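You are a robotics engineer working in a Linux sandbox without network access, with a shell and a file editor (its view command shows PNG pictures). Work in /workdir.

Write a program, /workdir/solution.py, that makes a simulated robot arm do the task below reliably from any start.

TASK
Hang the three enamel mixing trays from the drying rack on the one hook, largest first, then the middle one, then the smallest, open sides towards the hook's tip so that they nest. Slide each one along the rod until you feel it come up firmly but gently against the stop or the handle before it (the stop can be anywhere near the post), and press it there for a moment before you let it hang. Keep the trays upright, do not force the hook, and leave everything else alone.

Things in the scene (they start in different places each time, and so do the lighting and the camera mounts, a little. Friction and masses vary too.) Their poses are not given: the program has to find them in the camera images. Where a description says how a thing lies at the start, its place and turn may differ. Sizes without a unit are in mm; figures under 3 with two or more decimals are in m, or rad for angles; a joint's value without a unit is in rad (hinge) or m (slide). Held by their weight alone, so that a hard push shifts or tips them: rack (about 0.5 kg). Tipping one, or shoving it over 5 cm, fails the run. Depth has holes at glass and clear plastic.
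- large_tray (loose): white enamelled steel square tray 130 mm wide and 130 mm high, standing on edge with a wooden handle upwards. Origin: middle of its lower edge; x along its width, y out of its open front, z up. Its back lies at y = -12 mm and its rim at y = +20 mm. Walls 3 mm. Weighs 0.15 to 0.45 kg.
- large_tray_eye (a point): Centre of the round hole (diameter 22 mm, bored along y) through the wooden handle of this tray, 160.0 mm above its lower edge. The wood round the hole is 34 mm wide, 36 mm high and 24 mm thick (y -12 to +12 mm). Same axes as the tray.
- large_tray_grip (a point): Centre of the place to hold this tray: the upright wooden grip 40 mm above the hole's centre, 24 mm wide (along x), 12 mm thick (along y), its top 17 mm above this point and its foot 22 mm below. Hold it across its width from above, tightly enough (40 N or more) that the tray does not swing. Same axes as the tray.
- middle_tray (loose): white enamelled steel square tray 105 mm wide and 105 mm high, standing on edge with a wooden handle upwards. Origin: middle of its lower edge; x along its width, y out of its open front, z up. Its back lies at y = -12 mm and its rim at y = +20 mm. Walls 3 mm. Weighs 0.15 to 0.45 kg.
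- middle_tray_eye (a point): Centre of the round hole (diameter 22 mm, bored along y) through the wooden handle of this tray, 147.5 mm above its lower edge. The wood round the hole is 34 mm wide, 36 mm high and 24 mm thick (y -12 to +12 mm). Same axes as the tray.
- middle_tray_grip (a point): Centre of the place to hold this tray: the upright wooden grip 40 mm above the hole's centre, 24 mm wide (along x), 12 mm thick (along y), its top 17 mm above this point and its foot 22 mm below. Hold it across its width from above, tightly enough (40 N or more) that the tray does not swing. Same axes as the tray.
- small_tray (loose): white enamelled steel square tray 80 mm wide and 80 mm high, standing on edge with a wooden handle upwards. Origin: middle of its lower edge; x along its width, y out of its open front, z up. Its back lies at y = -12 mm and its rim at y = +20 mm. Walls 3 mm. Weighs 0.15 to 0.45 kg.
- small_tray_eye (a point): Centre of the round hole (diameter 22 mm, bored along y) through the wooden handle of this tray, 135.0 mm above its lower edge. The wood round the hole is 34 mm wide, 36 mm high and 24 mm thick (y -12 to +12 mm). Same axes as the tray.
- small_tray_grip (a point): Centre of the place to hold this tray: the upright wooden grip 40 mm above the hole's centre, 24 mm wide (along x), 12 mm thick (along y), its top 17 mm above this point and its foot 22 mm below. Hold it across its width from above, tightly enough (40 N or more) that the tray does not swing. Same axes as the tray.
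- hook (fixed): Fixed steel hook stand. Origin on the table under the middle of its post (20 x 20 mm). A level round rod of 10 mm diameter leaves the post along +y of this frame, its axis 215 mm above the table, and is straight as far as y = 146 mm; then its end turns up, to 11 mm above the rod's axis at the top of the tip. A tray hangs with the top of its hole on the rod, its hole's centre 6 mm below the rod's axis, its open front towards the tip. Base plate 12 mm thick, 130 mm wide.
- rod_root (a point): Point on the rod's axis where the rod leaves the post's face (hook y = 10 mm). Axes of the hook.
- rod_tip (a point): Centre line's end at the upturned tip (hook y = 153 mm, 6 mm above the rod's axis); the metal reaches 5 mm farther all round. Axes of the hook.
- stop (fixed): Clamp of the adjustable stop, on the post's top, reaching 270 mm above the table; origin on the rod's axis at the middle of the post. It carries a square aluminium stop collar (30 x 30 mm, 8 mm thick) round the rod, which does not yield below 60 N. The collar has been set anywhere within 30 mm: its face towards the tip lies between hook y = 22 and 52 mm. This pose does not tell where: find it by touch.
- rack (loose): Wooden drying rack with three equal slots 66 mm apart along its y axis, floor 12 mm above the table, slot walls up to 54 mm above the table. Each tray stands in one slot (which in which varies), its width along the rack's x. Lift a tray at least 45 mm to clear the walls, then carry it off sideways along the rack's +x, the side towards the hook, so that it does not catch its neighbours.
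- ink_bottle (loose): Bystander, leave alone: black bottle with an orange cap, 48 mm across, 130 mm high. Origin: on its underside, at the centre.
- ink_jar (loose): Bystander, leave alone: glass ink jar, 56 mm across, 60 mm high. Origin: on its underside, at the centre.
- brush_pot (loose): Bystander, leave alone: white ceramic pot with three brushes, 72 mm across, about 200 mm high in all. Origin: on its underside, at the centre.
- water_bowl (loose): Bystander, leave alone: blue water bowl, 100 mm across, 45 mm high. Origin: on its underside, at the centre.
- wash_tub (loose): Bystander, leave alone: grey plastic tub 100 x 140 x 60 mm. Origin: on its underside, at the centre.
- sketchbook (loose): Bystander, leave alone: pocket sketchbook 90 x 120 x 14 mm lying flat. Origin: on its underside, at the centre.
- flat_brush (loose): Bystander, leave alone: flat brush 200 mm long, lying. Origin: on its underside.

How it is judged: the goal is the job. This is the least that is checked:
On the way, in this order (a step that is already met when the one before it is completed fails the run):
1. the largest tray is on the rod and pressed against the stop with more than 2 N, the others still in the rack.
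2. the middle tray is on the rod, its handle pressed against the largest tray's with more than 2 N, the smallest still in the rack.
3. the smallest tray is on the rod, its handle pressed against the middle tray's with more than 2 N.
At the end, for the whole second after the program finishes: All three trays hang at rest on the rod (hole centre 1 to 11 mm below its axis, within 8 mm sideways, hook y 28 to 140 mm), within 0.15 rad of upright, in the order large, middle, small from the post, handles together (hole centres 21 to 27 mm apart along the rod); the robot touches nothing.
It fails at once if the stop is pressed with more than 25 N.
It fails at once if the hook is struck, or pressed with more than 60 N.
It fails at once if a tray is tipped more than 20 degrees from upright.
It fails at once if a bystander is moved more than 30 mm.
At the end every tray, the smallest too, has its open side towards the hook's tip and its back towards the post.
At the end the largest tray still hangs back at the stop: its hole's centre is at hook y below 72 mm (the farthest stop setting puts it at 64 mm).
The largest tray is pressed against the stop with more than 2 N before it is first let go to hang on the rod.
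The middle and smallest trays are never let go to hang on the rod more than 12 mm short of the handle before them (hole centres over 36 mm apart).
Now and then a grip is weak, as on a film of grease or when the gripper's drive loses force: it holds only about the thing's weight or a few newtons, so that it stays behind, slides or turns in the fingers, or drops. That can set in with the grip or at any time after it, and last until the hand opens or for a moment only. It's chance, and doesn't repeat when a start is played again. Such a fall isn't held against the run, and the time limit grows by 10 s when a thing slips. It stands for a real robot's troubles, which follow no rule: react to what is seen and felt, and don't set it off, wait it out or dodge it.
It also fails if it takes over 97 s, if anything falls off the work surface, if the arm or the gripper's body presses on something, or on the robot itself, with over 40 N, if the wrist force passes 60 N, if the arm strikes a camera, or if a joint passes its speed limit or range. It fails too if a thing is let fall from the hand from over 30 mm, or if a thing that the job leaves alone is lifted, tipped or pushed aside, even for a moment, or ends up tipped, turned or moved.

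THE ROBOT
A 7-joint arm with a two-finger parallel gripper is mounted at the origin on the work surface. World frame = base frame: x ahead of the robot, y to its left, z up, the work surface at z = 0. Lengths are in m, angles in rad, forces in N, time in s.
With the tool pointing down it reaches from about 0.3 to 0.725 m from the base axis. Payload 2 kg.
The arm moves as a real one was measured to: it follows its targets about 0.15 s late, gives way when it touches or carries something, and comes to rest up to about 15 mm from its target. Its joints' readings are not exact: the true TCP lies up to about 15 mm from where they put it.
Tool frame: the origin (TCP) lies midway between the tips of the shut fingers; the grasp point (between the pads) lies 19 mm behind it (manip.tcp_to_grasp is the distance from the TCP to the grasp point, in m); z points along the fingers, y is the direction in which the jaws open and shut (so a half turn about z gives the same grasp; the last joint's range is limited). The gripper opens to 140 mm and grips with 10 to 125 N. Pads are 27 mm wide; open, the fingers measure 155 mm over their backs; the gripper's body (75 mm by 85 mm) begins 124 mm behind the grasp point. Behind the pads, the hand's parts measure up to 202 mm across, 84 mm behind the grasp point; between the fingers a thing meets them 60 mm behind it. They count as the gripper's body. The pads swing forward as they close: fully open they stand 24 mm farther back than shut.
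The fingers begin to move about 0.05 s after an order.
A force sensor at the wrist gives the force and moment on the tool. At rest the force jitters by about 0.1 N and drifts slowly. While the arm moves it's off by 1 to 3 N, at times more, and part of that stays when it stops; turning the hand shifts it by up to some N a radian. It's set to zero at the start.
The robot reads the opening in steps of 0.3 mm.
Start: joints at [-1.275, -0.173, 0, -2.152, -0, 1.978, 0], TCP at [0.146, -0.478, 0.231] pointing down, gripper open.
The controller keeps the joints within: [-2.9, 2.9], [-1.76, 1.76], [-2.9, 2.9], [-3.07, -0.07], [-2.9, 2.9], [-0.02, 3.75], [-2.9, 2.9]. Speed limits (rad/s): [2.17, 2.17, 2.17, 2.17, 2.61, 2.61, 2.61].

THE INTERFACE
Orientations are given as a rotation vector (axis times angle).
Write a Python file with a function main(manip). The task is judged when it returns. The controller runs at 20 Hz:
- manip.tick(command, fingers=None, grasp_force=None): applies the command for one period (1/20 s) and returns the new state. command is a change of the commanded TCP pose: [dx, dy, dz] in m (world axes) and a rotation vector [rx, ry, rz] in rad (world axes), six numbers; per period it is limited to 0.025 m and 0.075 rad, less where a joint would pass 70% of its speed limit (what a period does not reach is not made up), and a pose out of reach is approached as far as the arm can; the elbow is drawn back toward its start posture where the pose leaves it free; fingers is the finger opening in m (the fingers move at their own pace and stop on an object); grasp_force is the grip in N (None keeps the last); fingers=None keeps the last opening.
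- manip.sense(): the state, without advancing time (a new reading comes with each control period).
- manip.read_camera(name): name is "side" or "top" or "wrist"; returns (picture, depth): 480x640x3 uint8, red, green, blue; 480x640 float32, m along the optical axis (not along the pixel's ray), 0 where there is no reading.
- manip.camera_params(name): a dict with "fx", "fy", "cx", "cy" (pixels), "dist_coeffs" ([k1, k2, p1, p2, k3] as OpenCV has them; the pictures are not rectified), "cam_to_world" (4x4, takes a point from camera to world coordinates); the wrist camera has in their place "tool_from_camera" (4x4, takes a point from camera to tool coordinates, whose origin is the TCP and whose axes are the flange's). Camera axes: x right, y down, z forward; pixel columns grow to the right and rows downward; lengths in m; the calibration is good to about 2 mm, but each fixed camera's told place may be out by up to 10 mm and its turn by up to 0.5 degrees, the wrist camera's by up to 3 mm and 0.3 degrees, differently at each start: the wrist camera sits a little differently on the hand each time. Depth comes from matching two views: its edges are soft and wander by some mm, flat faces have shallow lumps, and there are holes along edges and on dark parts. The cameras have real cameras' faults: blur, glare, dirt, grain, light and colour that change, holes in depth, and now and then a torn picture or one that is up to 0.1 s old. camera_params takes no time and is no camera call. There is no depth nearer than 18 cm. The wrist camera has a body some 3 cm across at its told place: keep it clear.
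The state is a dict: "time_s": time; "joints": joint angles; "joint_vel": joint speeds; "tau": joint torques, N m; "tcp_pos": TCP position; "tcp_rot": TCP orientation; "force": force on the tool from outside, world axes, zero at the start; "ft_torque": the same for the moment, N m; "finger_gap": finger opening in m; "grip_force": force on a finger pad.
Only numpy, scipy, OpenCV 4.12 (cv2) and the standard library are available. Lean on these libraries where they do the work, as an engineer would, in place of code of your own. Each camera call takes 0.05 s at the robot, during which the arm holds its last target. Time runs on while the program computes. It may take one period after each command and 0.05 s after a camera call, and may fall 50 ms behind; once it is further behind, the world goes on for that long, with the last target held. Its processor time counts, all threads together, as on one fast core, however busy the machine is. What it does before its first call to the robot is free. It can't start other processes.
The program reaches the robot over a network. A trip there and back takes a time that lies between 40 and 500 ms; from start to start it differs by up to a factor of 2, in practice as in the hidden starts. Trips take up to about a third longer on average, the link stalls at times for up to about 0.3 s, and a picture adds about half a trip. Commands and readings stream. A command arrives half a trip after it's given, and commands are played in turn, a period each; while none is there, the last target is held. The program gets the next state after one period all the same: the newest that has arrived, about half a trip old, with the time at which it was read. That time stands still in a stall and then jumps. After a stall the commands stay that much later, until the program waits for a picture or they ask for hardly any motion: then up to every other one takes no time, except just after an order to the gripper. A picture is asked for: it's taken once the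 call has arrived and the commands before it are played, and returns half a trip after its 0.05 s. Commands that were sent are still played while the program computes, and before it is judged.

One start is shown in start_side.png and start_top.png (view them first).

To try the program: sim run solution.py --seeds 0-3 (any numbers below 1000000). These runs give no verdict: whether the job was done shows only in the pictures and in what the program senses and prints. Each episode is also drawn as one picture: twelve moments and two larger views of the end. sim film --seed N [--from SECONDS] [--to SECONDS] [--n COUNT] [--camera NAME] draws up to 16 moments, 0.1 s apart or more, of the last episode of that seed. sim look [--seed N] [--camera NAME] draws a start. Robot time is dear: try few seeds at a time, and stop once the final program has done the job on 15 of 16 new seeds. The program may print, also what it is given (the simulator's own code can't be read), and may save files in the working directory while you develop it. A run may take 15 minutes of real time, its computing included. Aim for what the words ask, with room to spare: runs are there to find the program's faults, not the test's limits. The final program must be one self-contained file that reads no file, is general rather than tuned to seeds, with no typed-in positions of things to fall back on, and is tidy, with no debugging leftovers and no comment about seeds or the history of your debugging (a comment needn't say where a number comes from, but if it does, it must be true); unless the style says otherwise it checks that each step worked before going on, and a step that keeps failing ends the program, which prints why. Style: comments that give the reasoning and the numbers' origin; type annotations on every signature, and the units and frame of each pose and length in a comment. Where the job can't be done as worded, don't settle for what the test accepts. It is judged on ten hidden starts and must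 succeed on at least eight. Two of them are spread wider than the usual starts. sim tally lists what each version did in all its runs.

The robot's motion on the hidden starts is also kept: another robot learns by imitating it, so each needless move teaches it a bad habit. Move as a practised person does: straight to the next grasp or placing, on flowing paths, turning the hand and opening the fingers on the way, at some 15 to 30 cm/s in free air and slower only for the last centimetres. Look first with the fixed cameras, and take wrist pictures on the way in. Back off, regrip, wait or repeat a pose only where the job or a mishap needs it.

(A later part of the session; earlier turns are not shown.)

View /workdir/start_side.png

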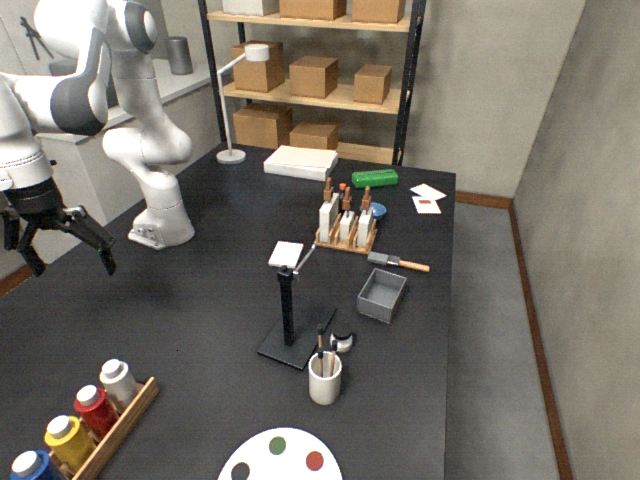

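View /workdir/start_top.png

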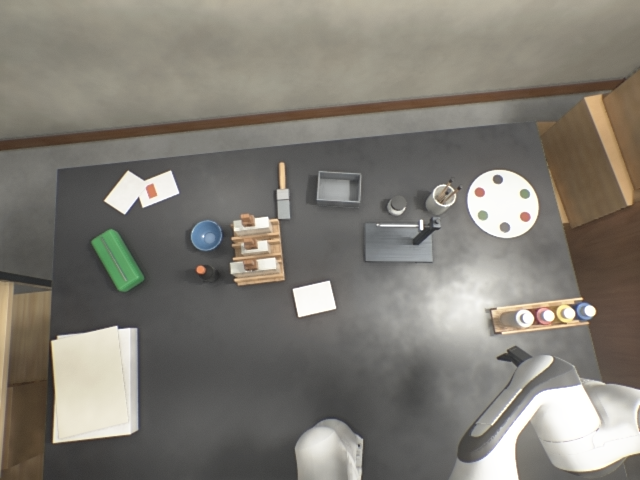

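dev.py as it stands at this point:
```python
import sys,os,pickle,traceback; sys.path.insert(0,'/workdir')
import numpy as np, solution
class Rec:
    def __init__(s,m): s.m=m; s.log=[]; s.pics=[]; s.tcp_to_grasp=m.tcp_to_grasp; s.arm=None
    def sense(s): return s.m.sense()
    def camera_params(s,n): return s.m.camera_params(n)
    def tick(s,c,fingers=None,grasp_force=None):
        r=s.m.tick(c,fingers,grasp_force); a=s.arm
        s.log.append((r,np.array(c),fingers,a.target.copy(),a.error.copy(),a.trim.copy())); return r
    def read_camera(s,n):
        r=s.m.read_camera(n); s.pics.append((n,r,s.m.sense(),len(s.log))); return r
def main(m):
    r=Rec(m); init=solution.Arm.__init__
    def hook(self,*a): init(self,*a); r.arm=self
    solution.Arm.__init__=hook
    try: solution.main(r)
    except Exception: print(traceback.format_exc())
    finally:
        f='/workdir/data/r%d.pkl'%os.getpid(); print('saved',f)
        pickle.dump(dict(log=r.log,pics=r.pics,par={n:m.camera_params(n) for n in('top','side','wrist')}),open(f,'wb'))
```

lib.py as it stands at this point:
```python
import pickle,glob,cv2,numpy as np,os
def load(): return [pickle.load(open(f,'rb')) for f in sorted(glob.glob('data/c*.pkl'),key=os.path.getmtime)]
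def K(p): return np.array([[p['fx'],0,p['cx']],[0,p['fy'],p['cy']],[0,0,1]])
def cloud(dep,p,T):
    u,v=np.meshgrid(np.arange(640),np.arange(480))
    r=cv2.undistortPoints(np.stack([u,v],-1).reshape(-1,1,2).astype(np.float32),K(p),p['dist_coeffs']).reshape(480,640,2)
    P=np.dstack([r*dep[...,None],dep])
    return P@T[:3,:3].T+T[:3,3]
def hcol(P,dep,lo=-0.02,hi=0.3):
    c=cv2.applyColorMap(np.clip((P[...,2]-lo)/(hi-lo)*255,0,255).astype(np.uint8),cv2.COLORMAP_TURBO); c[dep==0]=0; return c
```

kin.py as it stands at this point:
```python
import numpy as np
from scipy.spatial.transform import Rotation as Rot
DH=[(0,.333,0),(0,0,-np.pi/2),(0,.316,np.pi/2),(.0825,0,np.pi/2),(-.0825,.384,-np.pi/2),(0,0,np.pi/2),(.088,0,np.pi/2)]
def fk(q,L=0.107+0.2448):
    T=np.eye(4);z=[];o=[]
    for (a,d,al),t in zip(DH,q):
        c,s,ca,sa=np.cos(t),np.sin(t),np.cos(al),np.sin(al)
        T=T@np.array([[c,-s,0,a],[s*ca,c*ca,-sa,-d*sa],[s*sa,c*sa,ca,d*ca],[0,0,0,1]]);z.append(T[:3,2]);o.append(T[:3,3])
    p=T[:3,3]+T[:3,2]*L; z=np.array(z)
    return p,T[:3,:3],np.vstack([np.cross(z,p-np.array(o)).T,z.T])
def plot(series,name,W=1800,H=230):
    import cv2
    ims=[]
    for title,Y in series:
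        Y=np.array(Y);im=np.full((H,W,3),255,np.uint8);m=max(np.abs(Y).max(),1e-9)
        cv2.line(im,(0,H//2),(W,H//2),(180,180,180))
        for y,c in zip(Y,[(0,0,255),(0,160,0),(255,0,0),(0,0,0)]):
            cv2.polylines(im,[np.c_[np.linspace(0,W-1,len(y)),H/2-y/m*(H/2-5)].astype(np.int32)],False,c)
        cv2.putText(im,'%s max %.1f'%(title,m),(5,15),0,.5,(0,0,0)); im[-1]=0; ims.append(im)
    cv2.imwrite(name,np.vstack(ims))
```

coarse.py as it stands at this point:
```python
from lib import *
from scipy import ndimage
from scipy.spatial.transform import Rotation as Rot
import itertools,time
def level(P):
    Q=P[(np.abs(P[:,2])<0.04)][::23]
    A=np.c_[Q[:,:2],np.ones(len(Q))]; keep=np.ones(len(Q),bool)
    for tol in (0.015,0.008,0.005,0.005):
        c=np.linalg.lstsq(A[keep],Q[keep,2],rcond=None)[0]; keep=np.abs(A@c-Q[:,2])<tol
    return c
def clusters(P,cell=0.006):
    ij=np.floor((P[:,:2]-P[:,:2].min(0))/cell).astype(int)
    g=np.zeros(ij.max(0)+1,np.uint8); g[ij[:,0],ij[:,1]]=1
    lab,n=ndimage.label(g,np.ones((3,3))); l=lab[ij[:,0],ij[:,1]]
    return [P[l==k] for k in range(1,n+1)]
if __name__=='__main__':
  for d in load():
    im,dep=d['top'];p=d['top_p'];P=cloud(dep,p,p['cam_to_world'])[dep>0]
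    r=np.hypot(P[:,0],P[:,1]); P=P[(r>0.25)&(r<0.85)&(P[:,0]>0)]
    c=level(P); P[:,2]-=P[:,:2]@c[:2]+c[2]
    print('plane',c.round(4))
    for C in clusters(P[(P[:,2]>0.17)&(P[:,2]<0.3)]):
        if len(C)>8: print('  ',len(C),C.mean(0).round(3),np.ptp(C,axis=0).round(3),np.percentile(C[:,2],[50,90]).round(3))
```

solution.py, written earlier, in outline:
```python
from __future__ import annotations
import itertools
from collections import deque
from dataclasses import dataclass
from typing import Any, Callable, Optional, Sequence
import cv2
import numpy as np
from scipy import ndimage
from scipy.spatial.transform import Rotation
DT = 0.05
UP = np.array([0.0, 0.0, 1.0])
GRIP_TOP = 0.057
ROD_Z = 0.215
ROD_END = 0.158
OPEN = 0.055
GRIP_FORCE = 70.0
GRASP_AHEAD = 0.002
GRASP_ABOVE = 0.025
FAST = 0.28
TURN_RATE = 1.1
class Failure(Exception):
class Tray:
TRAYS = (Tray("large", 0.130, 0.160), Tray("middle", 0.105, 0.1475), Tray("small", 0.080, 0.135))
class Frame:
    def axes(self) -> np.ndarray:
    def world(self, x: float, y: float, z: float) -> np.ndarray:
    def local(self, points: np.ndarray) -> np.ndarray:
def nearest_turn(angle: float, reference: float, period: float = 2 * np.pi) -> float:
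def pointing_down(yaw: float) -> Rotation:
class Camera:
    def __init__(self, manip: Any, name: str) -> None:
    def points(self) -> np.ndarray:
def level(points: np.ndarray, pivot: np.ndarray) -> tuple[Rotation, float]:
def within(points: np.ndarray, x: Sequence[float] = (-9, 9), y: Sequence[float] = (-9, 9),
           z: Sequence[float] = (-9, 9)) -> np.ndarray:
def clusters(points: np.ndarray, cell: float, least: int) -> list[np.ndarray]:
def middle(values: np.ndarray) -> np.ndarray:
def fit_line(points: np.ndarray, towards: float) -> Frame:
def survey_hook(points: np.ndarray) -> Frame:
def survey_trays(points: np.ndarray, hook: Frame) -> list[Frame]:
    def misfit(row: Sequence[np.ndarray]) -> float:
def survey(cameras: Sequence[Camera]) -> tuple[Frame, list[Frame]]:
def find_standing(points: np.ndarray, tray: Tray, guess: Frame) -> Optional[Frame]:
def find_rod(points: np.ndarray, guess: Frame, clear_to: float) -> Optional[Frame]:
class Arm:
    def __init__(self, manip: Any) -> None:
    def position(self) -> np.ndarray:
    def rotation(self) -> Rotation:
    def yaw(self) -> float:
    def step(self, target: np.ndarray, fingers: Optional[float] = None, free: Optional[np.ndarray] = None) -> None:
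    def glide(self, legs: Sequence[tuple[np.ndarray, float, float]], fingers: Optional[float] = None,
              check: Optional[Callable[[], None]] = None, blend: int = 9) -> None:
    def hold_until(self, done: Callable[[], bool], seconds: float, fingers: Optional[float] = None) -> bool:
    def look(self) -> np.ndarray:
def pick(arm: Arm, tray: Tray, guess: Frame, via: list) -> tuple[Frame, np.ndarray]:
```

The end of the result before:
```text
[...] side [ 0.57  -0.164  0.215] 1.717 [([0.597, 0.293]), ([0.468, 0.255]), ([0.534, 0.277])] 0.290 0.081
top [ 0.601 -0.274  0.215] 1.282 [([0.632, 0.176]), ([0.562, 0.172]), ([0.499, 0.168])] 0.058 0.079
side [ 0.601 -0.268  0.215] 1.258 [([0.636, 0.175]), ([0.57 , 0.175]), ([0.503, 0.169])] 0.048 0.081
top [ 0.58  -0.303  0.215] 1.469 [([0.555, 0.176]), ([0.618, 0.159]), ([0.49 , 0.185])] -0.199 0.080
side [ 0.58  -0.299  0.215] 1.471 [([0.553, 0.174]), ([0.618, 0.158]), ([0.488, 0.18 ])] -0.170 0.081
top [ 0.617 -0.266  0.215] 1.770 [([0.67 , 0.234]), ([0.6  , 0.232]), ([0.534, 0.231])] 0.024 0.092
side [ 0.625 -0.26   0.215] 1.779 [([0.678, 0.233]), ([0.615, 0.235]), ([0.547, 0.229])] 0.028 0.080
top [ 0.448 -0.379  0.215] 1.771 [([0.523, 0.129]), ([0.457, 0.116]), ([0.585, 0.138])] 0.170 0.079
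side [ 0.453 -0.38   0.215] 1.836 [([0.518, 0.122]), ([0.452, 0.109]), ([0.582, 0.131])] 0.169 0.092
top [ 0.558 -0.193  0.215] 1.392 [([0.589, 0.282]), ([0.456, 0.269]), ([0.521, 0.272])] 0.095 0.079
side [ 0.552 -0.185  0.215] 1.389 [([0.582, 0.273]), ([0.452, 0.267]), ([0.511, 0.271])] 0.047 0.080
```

```bash
cd /workdir; sim run dev.py --seeds 0
```

```text
seed 0: ran (44.31 s, 0.07 s of it while the program computed)
  peaks (forces smoothed over 0.04 s; joint_speed as a share of its limit): {'wrist_N': 9.33, 'joint_speed': 0.65}
  printed:
    large rect 129.0 32.3 front 4.0 x 0.2 top 228.6
    grasp 5.6583 0.021054 70.12664314359426 [-1.59499792  4.56225216 26.55166253]
    shift [ 0.80957919 -4.94288908 -0.        ] -0.009653160003209926
    rod n 2052 len 98.6 top 4.8
    hook shift [  2.15595325 -11.70214268  -0.15328944] 0.010213689008031324
       9.68 177.2 [  0.  181.2   5.8] [ 2.1 -0.7  0.2] [-3. -6.  4.]
       9.82 171.0 [  0.8 177.9   4.7] [ 1.  -0.3 -0.2] [-2. -5.  5.]
       9.98 163.5 [  1.4 177.1   4.2] [0.7 0.7 0.1] [-1. -3.  2.]
       10.13 156.0 [  1.7 170.1   3.7] [1.1 1.5 0. ] [ 1. -2. -1.]
       10.28 148.5 [  1.4 160.3   2.8] [0.3 0.4 0.2] [ 1. -3. -1.]
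       10.43 141.0 [  0.9 152.8   2.1] [ 0.9  0.2 -0.4] [ 2. -4. -1.]
       10.57 132.5 [  0.8 145.2   2.2] [1.4 0.3 0.2] [ 3. -4. -1.]
       10.73 119.4 [  0.7 136.4   2. ] [1.6 0.4 0.8] [ 4. -4. -1.]
       10.88 104.4 [ 1.000e-01  1.273e+02 -3.000e-01] [1.  0.2 0.1] [ 5. -3. -1.]
       11.03 89.4 [ -1.3 112.9  -3.7] [ 1.4  0.5 -0.4] [ 6. -3. -1.]
       11.18 75.5 [-1.9 97.6 -3.7] [ 0.8 -0.2 -0. ] [ 7. -1. -1.]
       11.33 68.4 [-2.7 81.8 -3.4] [ 0.8  0.1 -0. ] [ 8.  3. -1.]
       11.48 64.6 [-3.7 69.9 -3.2] [ 1.3 -0.4 -0.9] [ 6.  7. -1.]
       11.63 60.8 [-3.3 64.8 -2.7] [ 0.7 -0.1 -0.3] [ 1. 11. -2.]
       11.78 57.1 [-0.2 62.4 -2.6] [ 1.5  0.2 -0. ] [-2. 14. -3.]
       11.93 53.3 [ 3.6 58.5 -3.5] [ 1.  -0.2 -0.4] [-2. 13. -2.]
       12.08 49.6 [ 4.4 55.  -4.8] [-2.1  0.6  1.7] [ 1.  8. -1.]
       12.23 45.8 [ 4.3 51.4 -4.3] [0.5 0.8 0.1] [2. 6. 1.]
       12.38 42.1 [ 4.  46.8 -3.6] [1.2 0.7 0.3] [4. 6. 1.]
       12.53 38.5 [ 3.9 46.5 -3.5] [ 0.9  2.6 -0.3] [0. 9. 2.]
       12.68 35.9 [ 3.7 46.1 -3.4] [1.4 4.2 0.1] [-5. 12.  1.]
       12.82 33.9 [ 2.8 46.1 -3.3] [ 2.   5.4 -0.5] [-10.  13.   1.]
       12.98 32.4 [ 1.2 46.  -3.3] [ 2.   5.5 -0.4] [-12.  10.   0.]
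       13.13 30.8 [ 0.4 46.  -3.3] [ 2.3  5.5 -0. ] [-12.   6.   0.]
       13.28 29.2 [ 0.3 45.9 -3.3] [ 2.   5.6 -0.1] [-11.   4.  -0.]
       13.43 27.7 [ 0.3 45.9 -3.3] [1.7 5.9 0.1] [-9.  3. -1.]
       13.57 27.1 [ 0.3 45.6 -3.3] [1.7 7.5 0.1] [-9.  1. -1.]
       13.73 27.1 [ 0.3 45.4 -3.3] [2.  8.7 0.3] [-8. -1. -1.]
       13.88 27.8 [ 0.2 45.4 -3.4] [1.9 9.1 0.4] [-8. -3. -1.]
    release [ 0.2 45.9 -4. ] [1.1 5.7 1.3]
    middle rect 104.5 32.0 front 4.6 x 0.9 top 216.2
    grasp 19.8667 0.021054 71.06263649649918 [-1.81799986  0.74337899 26.00165301]
    rod n 2626 len 102.2 top 5.1
    hook shift [-1.30936265  3.81791486  0.07653981] -0.004581765332494214
       24.02 177.2 [ -0.6 180.9   5.2] [ 0.3 -0.6 -0.5] [-25.  -6.   2.]
       24.06 173.5 [ -1.1 178.9   4.7] [-0.8 -1.  -1. ] [-25. -10.  11.]
       24.32 173.5 [ -1.7 177.    4.7] [-0.8 -1.  -1. ] [-25. -10.  11.]
       24.48 169.0 [ -1.7 175.9   4.8] [-0.1 -0.1  0.4] [-25. -10.   8.]
       24.62 161.5 [ -1.9 173.8   4.7] [-0.1 -0.  -0. ] [-25. -10.   5.]
       24.77 154.0 [ -2.1 173.2   4.9] [-0.6  0.  -0.1] [-25. -10.   4.]
       24.93 146.5 [ -2.6 168.    4.4] [-0.6  0.9  0.2] [-26. -10.   2.]
       25.07 139.0 [ -3.4 159.1   3.3] [-0.3 -0.5 -0.3] [-27. -12.   1.]
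       25.23 129.6 [ -3.3 151.9   3.2] [ 0.5 -0.3 -0.6] [-30. -10.  -1.]
       25.38 115.4 [ -3.1 144.7   3.2] [-0.2  0.2 -0.2] [-31.  -8.  -2.]
       25.52 100.4 [ -3.2 137.3   2.5] [-0.   0.2  0. ] [-32.  -6.  -2.]
       25.68 85.4 [ -3.7 127.   -0.6] [-0.4 -0.1  0.1] [-32.  -4.  -2.]
       25.82 75.8 [ -3.5 112.6  -3.1] [-0.6  0.5  0.1] [-31.  -4.  -1.]
       25.97 71.4 [-3.4 98.5 -4.3] [-0.2  0.  -0.4] [-31.  -2.   0.]
       26.12 67.6 [-2.7 84.3 -4.9] [-0.5 -0.8  0.5] [-31.   1.   1.]
       26.27 63.9 [-1.2 76.4 -5.4] [-0.9 -0.5 -0.8] [-32.   1.   1.]
       26.43 60.1 [ 1.5 72.9 -4.9] [-0.1 -0.8 -0.2] [-32.   2.  -0.]
       26.57 56.4 [ 3.8 71.6 -4.2] [-0.7  1.5 -0.5] [-32.   4.  -1.]
       26.72 52.8 [ 5.1 71.4 -3.7] [-0.9  2.8 -0.5] [-36.   8.  -1.]
       26.87 50.0 [ 5.3 71.1 -3.4] [-0.9  3.9 -1.1] [-41.  11.  -0.]
       26.92 48.6 [ 5.3 71.1 -3.3] [-0.7  5.3 -1.4] [-44.  14.   1.]
       27.18 48.6 [ 5.2 70.7 -3. ] [-0.7  5.3 -1.4] [-44.  14.   1.]
       27.32 48.8 [ 5.  70.6 -2.8] [ 0.8  8.5 -1.9] [-51.  18.   2.]
       27.48 49.2 [ 4.8 70.6 -2.7] [ 0.9  8.7 -1.8] [-50.  17.   1.]
       27.62 49.6 [ 4.4 70.7 -2.7] [ 1.   8.3 -1.3] [-50.  16.   0.]
    release [-3.1 71.1 -4.4] [0.4 4.4 0.2]
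    small rect 77.4 32.0 front 4.7 x 1.0 top 203.6
    grasp 33.7333 0.021373 68.49886624957435 [-1.09382243  1.89095892 25.2132114 ]
    rod n 2904 len 102.0 top 4.9
    hook shift [-4.43521661  2.5337661  -0.11339039] -0.038698867955480054
       38.11 177.2 [ -1.9 174.7   5.2] [-0.1  0.2  0.1] [-37. -10.  -8.]
       38.26 171.0 [ -1.9 174.8   5.3] [ 0.6 -0.4  0.4] [-36. -10.  -7.]
       38.41 163.5 [ -1.4 171.9   5.5] [0.2 0.6 0.6] [-34. -10.  -5.]
       38.56 156.0 [-1.000e-01  1.633e+02  5.600e+00] [-0.  -0.2  0.6] [-33.  -8.  10.]
       38.71 148.5 [  0.6 154.7   4.3] [-0.3  0.2  0.5] [-32.  -6.  22.]
       38.85 141.0 [  0.3 147.6   2.1] [-0.   0.4  0.2] [-32.  -6.  18.]
       39.01 132.5 [ -0.2 139.7   1.2] [0.2 0.8 0.3] [-32.  -6.   8.]
       39.16 119.4 [ -0.2 132.3   1.1] [-0.1  0.6 -0.1] [-33.  -6.  -0.]
       39.31 105.7 [ -1.  122.6  -0.9] [0.2 0.6 0.2] [-33.  -5.  -3.]
       39.46 98.9 [ -2.2 108.3  -3.5] [0.1 0.1 0.2] [-33.  -5.  -2.]
       39.61 95.1 [-2.5 96.5 -3.9] [ 0.  -0.6 -0.4] [-33.  -4.   0.]
       39.76 91.3 [-2.  93.1 -3.9] [ 0.4 -0.1  0.1] [-34.  -0.  -0.]
       39.90 87.6 [-1.3 91.3 -4.2] [0.2 0.4 0.4] [-34.   2.  -2.]
       40.06 83.8 [-1.  89.6 -4.7] [-0.5  1.9  0.2] [-36.   3.  -1.]
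       40.21 80.5 [-0.5 89.4 -4.6] [-0.8  3.1  0. ] [-42.   6.  -1.]
       40.36 78.1 [ 0.4 89.3 -4.3] [-1.3  4.7 -0.1] [-46.   8.  -1.]
       40.51 76.5 [ 1.4 89.1 -4.2] [-1.3  6.   0.1] [-48.  10.  -1.]
       40.65 75.5 [ 2.3 89.1 -4.1] [-1.3  6.6 -0.2] [-48.  11.  -0.]
       40.81 74.7 [ 2.9 89.  -4. ] [-1.5  6.9  0.2] [-48.  11.   0.]
       40.96 74.3 [ 2.9 88.9 -3.9] [-1.4  7.5 -0.2] [-47.  10.   0.]
    release [ 1.8 89.2 -4.6] [-0.1  4.8  0.8]
    saved /workdir/data/r5080.pkl
seed 0 drawn, picture: /workdir/pics/film_11_0.png
1 run
```

View /workdir/pics/film_11_0.png

```bash
cd /workdir; cat > vr.py <<'E'
from lib import *
from kin import *
from coarse import level
import sys
d=pickle.load(open(sys.argv[1],'rb')); L=d['log']; wp=d['par']['wrist']; ims=[]
for n,(im,dep),s,k in d['pics']:
    if n!='wrist': continue
    T=np.eye(4);T[:3,:3]=Rot.from_rotvec(s['tcp_rot']).as_matrix();T[:3,3]=s['tcp_pos']
    P=cloud(dep,wp,T@wp['tool_from_camera']); c=level(P[dep>0]); P[...,2]-=P[...,:2]@c[:2]+c[2]
    a=np.hstack([im[:380,140:460,::-1],hcol(P,dep,0.05,0.28)[:380,140:460]]).copy(); cv2.putText(a,'%.1f'%s['time_s'],(5,20),0,.6,(0,255,255)); ims.append(a)
while len(ims)%3: ims.append(ims[0]*0)
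cv2.imwrite('a.png',np.vstack([np.hstack(ims[i:i+3]) for i in range(0,len(ims),3)]))
g=lambda k:np.array([l[0][k] for l in L]); E=np.array([l[4] for l in L]);Tr=np.array([l[5] for l in L]);t=g('time_s')
tt=np.linspace(0,t[-1],1800); I=lambda Y:[np.interp(tt,t,y) for y in np.atleast_2d(Y)]
v=np.linalg.norm(np.gradient(np.array(I(g('tcp_pos').T)),tt,axis=1),axis=0)
plot([('speed T=%.1f'%t[-1],[ndv*1e3 for ndv in [np.convolve(v,np.ones(5)/5,'same')]]),('err',I(np.clip(E[:,:3].T*1e3,-12,12))),('rot err',I(np.clip(E[:,3:].T*1e3,-60,60))),('trim',I(Tr[:,:3].T*1e3)),('rtrim',I(Tr[:,3:].T*1e3)),('force',I(g('force').T)),('gap/grip',I([g('finger_gap')*1e3,g('grip_force')]))],'b.png',H=190)
E
python3 vr.py data/r5080.pkl
```

View /workdir/a.png

View /workdir/b.png

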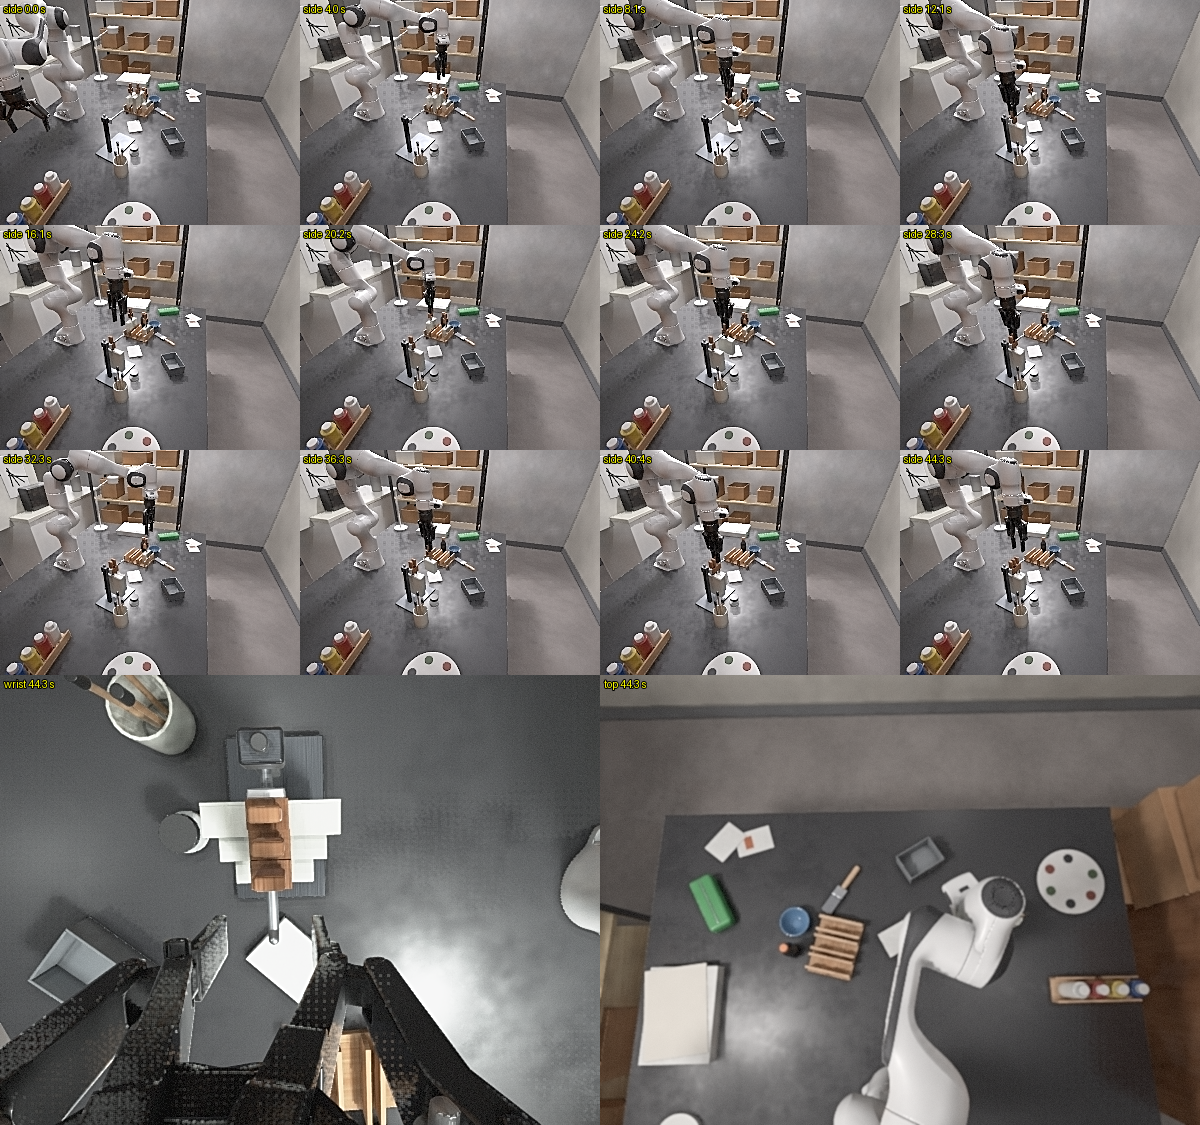

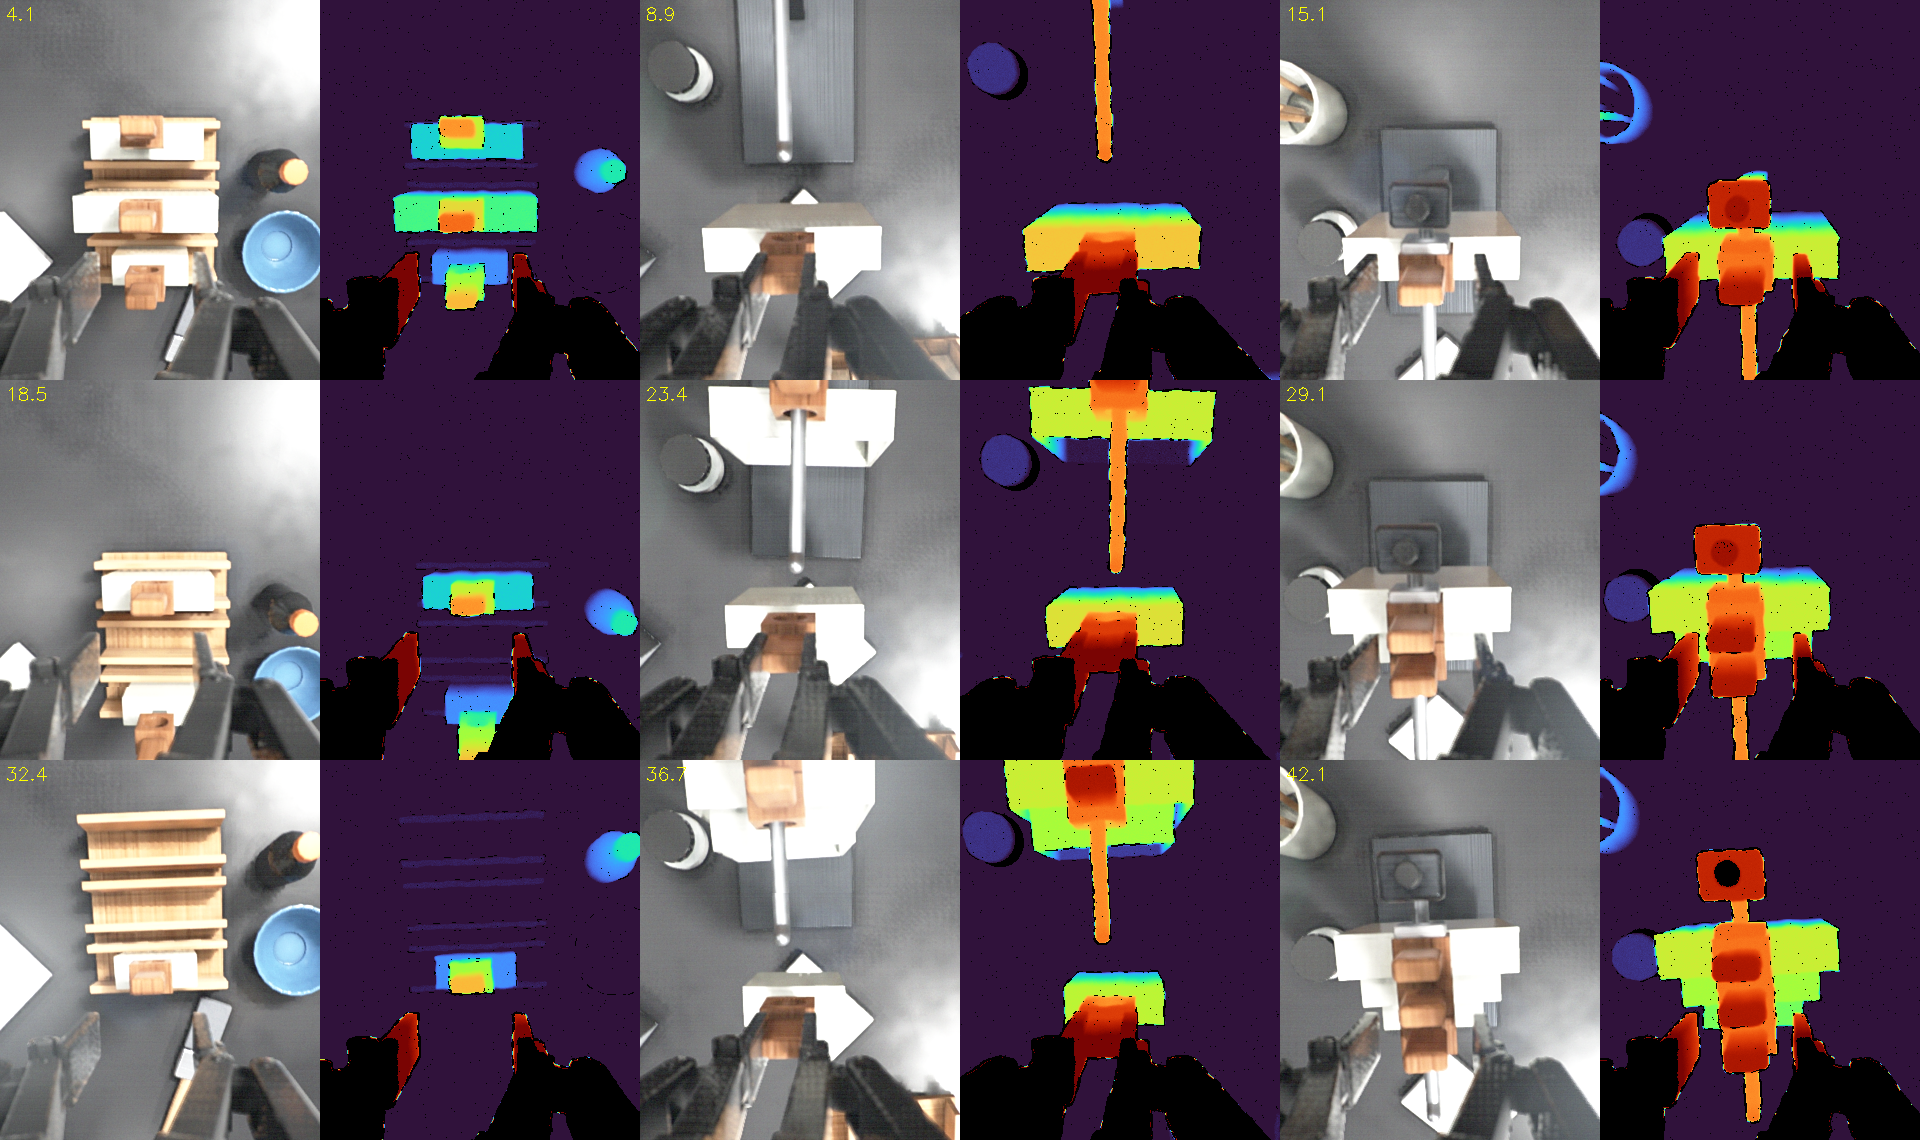

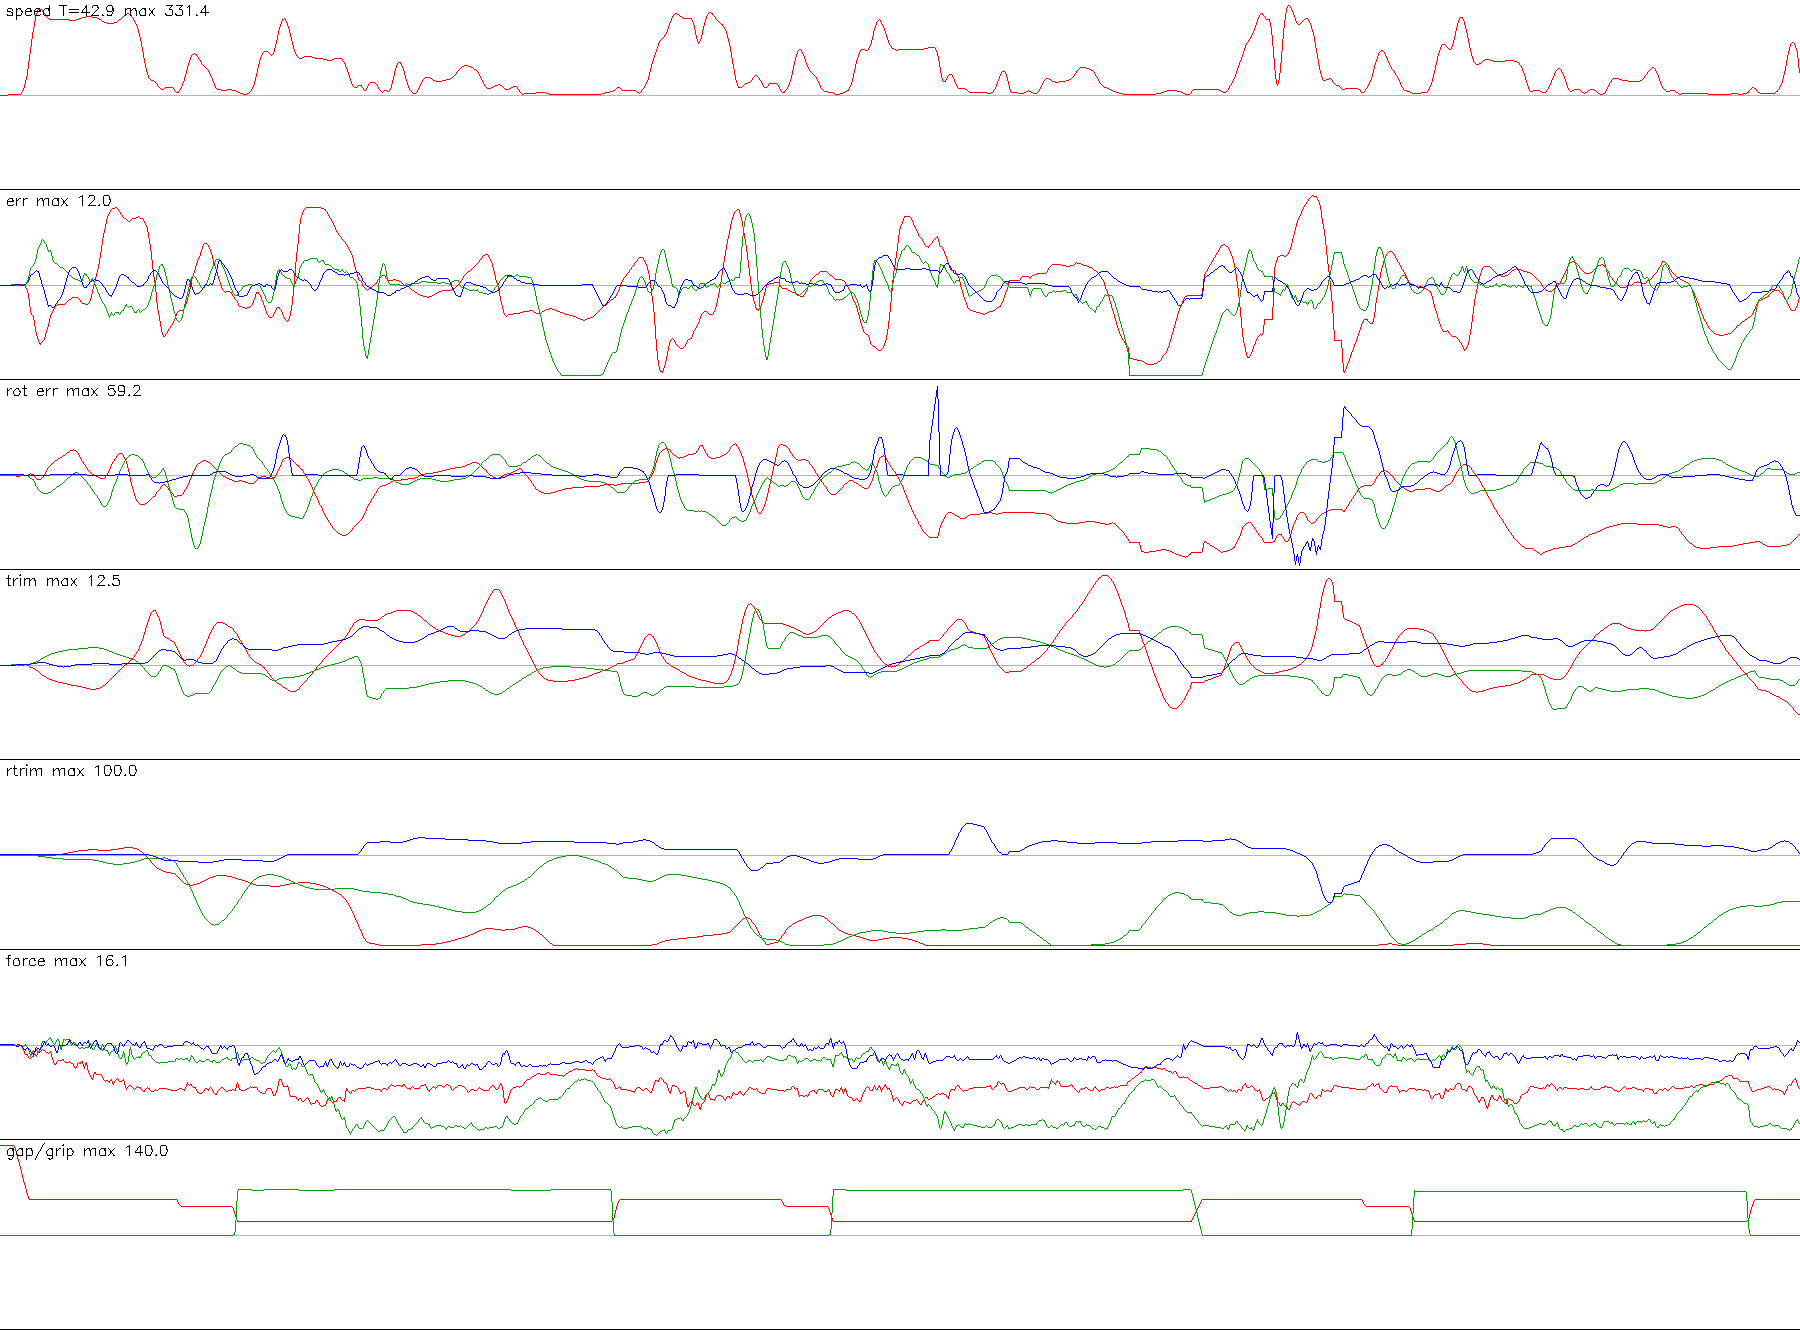

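```bash
cd /workdir; cat > sur.py <<'E'
# surrogate arm for offline controller tuning
from lib import *
from kin import *
Kq=np.array([40,30,50,25,35,25,10.]);Dq=np.array([4,6,5,5,3,2,1.])
def chain(q):
    T=np.eye(4);z=[];o=[]
    for (a,d,al),t in zip(DH,q):
        c,s,ca,sa=np.cos(t),np.sin(t),np.cos(al),np.sin(al)
        T=T@np.array([[c,-s,0,a],[s*ca,c*ca,-sa,-d*sa],[s*sa,c*sa,ca,d*ca],[0,0,0,1]]);z.append(T[:3,2]);o.append(T[:3,3])
    return np.array(z),np.array(o)
def jac(z,o,p,n=7):
    J=np.vstack([np.cross(z,p-o).T,z.T]);J[:,n:]=0;return J
class Sur:
    def __init__(s,q,P): s.q=q.copy();s.qd=q.copy();s.q0=q.copy();s.v=np.zeros(7);s.P=P;s.p,s.R,_=fk(q,.3509);s.fr=np.zeros(7)
    def target(s,c):
        s.p=s.p+c[:3];s.R=Rot.from_rotvec(c[3:]).as_matrix()@s.R;q=s.qd
        p,R,J=fk(q,.3509);q=q+(np.eye(7)-np.linalg.pinv(J)@J)@((s.q0-q)*[0,0,1,0,1,0,0])*.04
        for it in range(2):
            p,R,J=fk(q,.3509);q=q+np.linalg.pinv(J)@np.r_[s.p-p,Rot.from_matrix(s.R@R.T).as_rotvec()]
        return q
    def run(s,qn,n=4):
        P=s.P;f=P[:7];z,o=chain(s.q);J=jac(z,o,o[6]+z[6]*.107)
        K=np.diag(Kq*P[7])+J.T@np.diag([P[8]]*3+[P[9]]*3)@J;D=np.diag(Dq*P[10])+J.T@np.diag([P[11]]*3+[P[12]]*3)@J
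        M=np.eye(7)*P[13]
        for m,p,k in((3,o[2],3),(3.5,o[3],4),(2,(o[3]+o[4])/2,5),(2,o[5],6),(2,o[6]+z[6]*.12,7)):
            Jv=jac(z,o,p,k)[:3];M+=m*Jv.T@Jv
        h=.05/n;A=M+h*D+h*h*K;q0=s.qd;dA=np.diag(A)
        for i in range(n):
            qd=q0+(qn-q0)*(i+1)/n;b=M@s.v+h*K@(qd-s.q);v=s.v.copy()
            for it in range(4):
                for j in range(7):
                    r=b[j]-A[j]@v+dA[j]*v[j];v[j]=(r-min(max(r,-h*f[j]),h*f[j]))/dA[j]
            s.v=v;s.q=s.q+h*v
        s.qd=qn
if __name__=='__main__':
    from scipy.optimize import least_squares
    Ds=[]
    for f in sorted(glob.glob('data/p*.pkl')):
        L=pickle.load(open(f,'rb'))['log'];s=Sur(L[0][0]['joints'],None);Q=[]
        for st,p,r in L:
            s.qd=s.target(np.r_[p-s.p,Rot.from_matrix(Rot.from_rotvec(r).as_matrix()@s.R.T).as_rotvec()]);Q.append(s.qd)
        Ds.append((L,Q))
    def res(x,full=False):
        out=[]
        for L,Q in Ds:
            s=Sur(L[0][0]['joints'],np.exp(x[:14]));X=[]
            for q in Q: s.run(q,2);p,R,_=fk(s.q,.3509);X.append(np.r_[p,R.ravel()])
            X=np.array(X);k=np.arange(len(X));d=x[14+len(out)];X=np.array([np.interp(k-d,k,c) for c in X.T]).T
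            R=np.array([Rot.from_rotvec(l[0]['tcp_rot']).as_matrix() for l in L])
            out.append(np.c_[X[:,:3]-[l[0]['tcp_pos'] for l in L],.25*Rot.from_matrix(X[:,3:].reshape(-1,3,3)@R.transpose(0,2,1)).as_rotvec()]*1e3)
        return np.vstack(out) if full else np.vstack(out).ravel()
    x=np.r_[np.log([1,1,.8,1,.8,.7,.3,1,400,15,1,37,2,.15]),2.3,2.1]
    print(np.median(np.abs(res(x,1)),0))
    r=least_squares(lambda y:np.r_[res(y),2*(y-x)],x,loss='soft_l1',diff_step=None,max_nfev=14,x_scale=1,jac='2-point')
    np.set_printoptions(precision=2,suppress=True);print(np.exp(r.x[:14]),r.x[14:]);e=res(r.x,1);print(np.median(np.abs(e),0),e.std(0));np.save('P.npy',np.exp(r.x[:14]))
E
time OMP_NUM_THREADS=1 python3 sur.py
```

```text
[1.63413019 1.13475734 1.2925887  0.4634982  0.92721761 1.2125817 ]
[  1.35   1.63   0.67   1.12   1.04   1.1    0.51   1.31 889.67  18.68
   1.18  22.73   2.37   0.04] [3.61 3.68]
[0.44 0.67 1.18 0.54 0.57 0.32] [0.66 2.11 0.95 0.56 0.44 1.97]

real	1m19.808s
user	1m19.374s
sys	0m0.059s
```

```bash
cd /workdir; cat > tune.py <<'E'
from sur import *
import solution as S
from collections import deque
from multiprocessing import Pool
P0=np.load('P.npy')
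class M:
    def __init__(s,lag,fs):
        P=P0.copy();P[:7]*=fs;s.a=Sur(np.array([-1.275,-.173,0,-2.152,0,1.978,0]),P);s.t=0;s.q=deque([s.st()]*lag,maxlen=lag);s.log=[]
    def st(s):
        p,R,_=fk(s.a.q,.3509);return dict(time_s=s.t,joints=s.a.q.copy(),tcp_pos=p+np.random.randn(3)*3e-5,tcp_rot=Rot.from_matrix(R).as_rotvec())
    def sense(s): return s.q[0]
    def tick(s,c,f=None,g=None):
        s.a.run(s.a.target(np.array(c)),2);s.t+=.05;s.q.append(s.st());return s.q[0]
S.Camera=lambda *a:None
class Arm(S.Arm):
    def setup(s,ki,kp,ff,eps,v0,kr):
        s.c=(ki,kp,ff,eps,v0,kr);s.slack=np.zeros(7);s.cp=s.position.copy();s.cR=s.rotation;s.q0=s.state['joints']
    def step(self,target,fingers=None,free=None):
        ki,kp,ff,eps,v0,kr=self.c;DT=.05
        due=np.array(self.recent)[:6];due=np.linspace(due[:-1],due[1:],12).reshape(-1,4)
        place=due[np.argmin(np.linalg.norm(due[:,:3]-self.position,axis=1)),:3]
        yaw=np.clip(S.nearest_turn(self.yaw,target[3]),due[:,3].min(),due[:,3].max())
        self.error=np.r_[place-self.position,(S.pointing_down(yaw)*self.rotation.inv()).as_rotvec()];error=self.error.copy()
        if free is not None: error[:3]-=free*(free@error[:3])
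        pace=np.linalg.norm(target[:3]-self.recent[0][:3])/.45+.15*abs(target[3]-self.recent[0][3])/.45
        gain=1/(1+(pace/v0)**2);error[3:]*=kr
        dtrim=gain*ki*DT*error;self.trim+=dtrim
        q=self.state['joints'];z,o=chain(q);J=jac(z,o,o[6]+z[6]*.3509);Jf=jac(z,o,o[6]+z[6]*.107);Ji=np.linalg.pinv(J)
        mv=target-self.target
        dq=Ji@(np.r_[mv[:3],0,0,mv[3]]+dtrim)+(np.eye(7)-Ji@J)@((self.q0-q)*[0,0,1,0,1,0,0])*.04
        self.slack=np.clip(self.slack+dq/eps,-1,1)
        K=np.diag(Kq*P0[7])+Jf.T@np.diag([P0[8]]*3+[P0[9]]*3)@Jf
        c=self.trim+gain*kp*error+ff*J@np.linalg.solve(K,P0[:7]*self.slack)
        p=target[:3]+c[:3];R=Rot.from_rotvec(c[3:])*S.pointing_down(target[3])
        b=self.state;self.state=self.manip.tick(np.r_[p-self.cp,(R*self.cR.inv()).as_rotvec()]);self.cp,self.cR=p,R
        self.target=target;self.recent.append(target);self.speed=np.linalg.norm(self.state['tcp_pos']-b['tcp_pos'])/DT
def trial(c):
    out=[]
    for (ex,ey,eyaw,hx,hy,hyaw),lag,fs in zip([(.455,.19,-.25,.43,-.29,1.28),(.6,.3,.18,.57,-.157,1.72),(.67,.23,0,.617,-.266,1.77),(.52,.13,.17,.448,-.379,1.77),(.55,.18,-.2,.58,-.3,1.47),(.46,.27,.1,.558,-.193,1.39)],[4,5,4,6,5,4],[1,1,1,1,.85,1.15]):
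        a=Arm(M(lag,fs));a.setup(*c);e=S.Frame(np.array([ex,ey,.172]),eyaw);h=S.Frame(np.array([hx,hy,.215]),hyaw);r=[]
        def hold(goal,n=14):
            E=[]
            for i in range(n): a.step(a.target);E.append(np.linalg.norm(a.position-goal))
            return np.mean(E[4:])*1e3
        a.glide([(np.array([.35,-.2,.33]),-.7,.28),(e.world(0,.02,.1),eyaw,.28)]);a.hold_until(lambda:0,.3)
        g=e.world(.004,0,.025);a.glide([(g+[0,0,.035],eyaw,.16),(g,eyaw,.1)],blend=7);r.append(hold(g))
        l=g+[0,0,.075];a.glide([(l,eyaw,.16),(l+e.axes[:,0]*.1,eyaw,.28),(h.world(.004,.203,.037),hyaw,.28)]);a.hold_until(lambda:0,.3)
        g=h.world(0,.178,.03);a.glide([(g,hyaw,.1)],blend=7);r.append(hold(g,8));y=.178;E=[];Rr=[]
        while y>.045:
            y-=.05*np.interp(y,[.068,.084,.125,.14],[.025,.1,.1,.05]);zz=lambda y:.025+np.interp(y,[.124,.14,.158,.17],[-.0035,.003,.003,.005])
            a.step(np.r_[h.world(0,y,zz(y)),hyaw],free=h.axes[:,1]);p=h.local(a.position);E.append([p[0],p[2]-zz(p[1])]);Rr.append(np.linalg.norm(a.error[3:]))
        out.append(r+list(np.abs(E).max(0)*1e3)+list(np.abs(E).mean(0)*1e3)+[np.mean(Rr)*1e3])
    return c,np.mean(out,0)
if __name__=='__main__':
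    np.set_printoptions(precision=2,suppress=True)
    C=[(3.5,.4,0,.002,.15,1),(2,.4,0,.002,.15,1),(3.5,.4,0,.002,.15,.3)]+[(ki,kp,ff,eps,.15,kr) for ki in(1,2) for kp in(.3,) for ff in(.7,.9) for eps in(.002,.005) for kr in(1,.4)]
    for c,r in Pool(4).imap(trial,C): print(c,r)
E
time OMP_NUM_THREADS=1 python3 tune.py
```

```text
(3.5, 0.4, 0, 0.002, 0.15, 1) [2.33 3.32 4.28 2.15 1.58 0.73 6.05]
(2, 0.4, 0, 0.002, 0.15, 1) [1.91 2.68 4.35 1.67 2.   0.54 7.46]
(3.5, 0.4, 0, 0.002, 0.15, 0.3) [1.92 2.65 4.17 1.79 1.78 0.63 9.59]
(1, 0.3, 0.7, 0.002, 0.15, 1) [1.22 1.45 2.   1.02 0.88 0.29 4.35]
(1, 0.3, 0.7, 0.002, 0.15, 0.4) [1.36 1.5  2.08 1.02 0.96 0.28 5.48]
(1, 0.3, 0.7, 0.005, 0.15, 1) [1.32 1.47 2.14 1.21 0.92 0.33 4.11]
(1, 0.3, 0.7, 0.005, 0.15, 0.4) [1.55 1.9  2.33 1.28 1.02 0.34 5.9 ]
(1, 0.3, 0.9, 0.002, 0.15, 1) [1.15 1.17 1.72 0.94 0.66 0.3  2.75]
(1, 0.3, 0.9, 0.002, 0.15, 0.4) [1.12 1.16 1.63 0.9  0.63 0.28 3.35]
(1, 0.3, 0.9, 0.005, 0.15, 1) [1.34 1.39 2.21 1.05 0.97 0.34 3.29]
(1, 0.3, 0.9, 0.005, 0.15, 0.4) [1.17 1.82 2.19 1.11 0.93 0.35 4.13]
(2, 0.3, 0.7, 0.002, 0.15, 1) [1.4  1.99 2.   0.93 0.81 0.3  3.46]
(2, 0.3, 0.7, 0.002, 0.15, 0.4) [1.37 1.58 2.24 1.05 0.79 0.33 4.64]
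(2, 0.3, 0.7, 0.005, 0.15, 1) [1.44 2.07 2.24 1.09 0.8  0.36 3.82]
(2, 0.3, 0.7, 0.005, 0.15, 0.4) [1.46 1.8  2.38 1.28 0.82 0.39 4.59]
(2, 0.3, 0.9, 0.002, 0.15, 1) [1.33 1.37 1.64 0.9  0.64 0.33 2.47]
(2, 0.3, 0.9, 0.002, 0.15, 0.4) [1.25 1.22 1.61 0.85 0.61 0.3  2.83]
(2, 0.3, 0.9, 0.005, 0.15, 1) [1.53 1.99 2.33 1.27 0.88 0.42 3.45]
(2, 0.3, 0.9, 0.005, 0.15, 0.4) [1.25 1.98 2.04 1.22 0.81 0.39 3.32]

real	0m11.696s
user	0m42.270s
sys	0m0.111s
```

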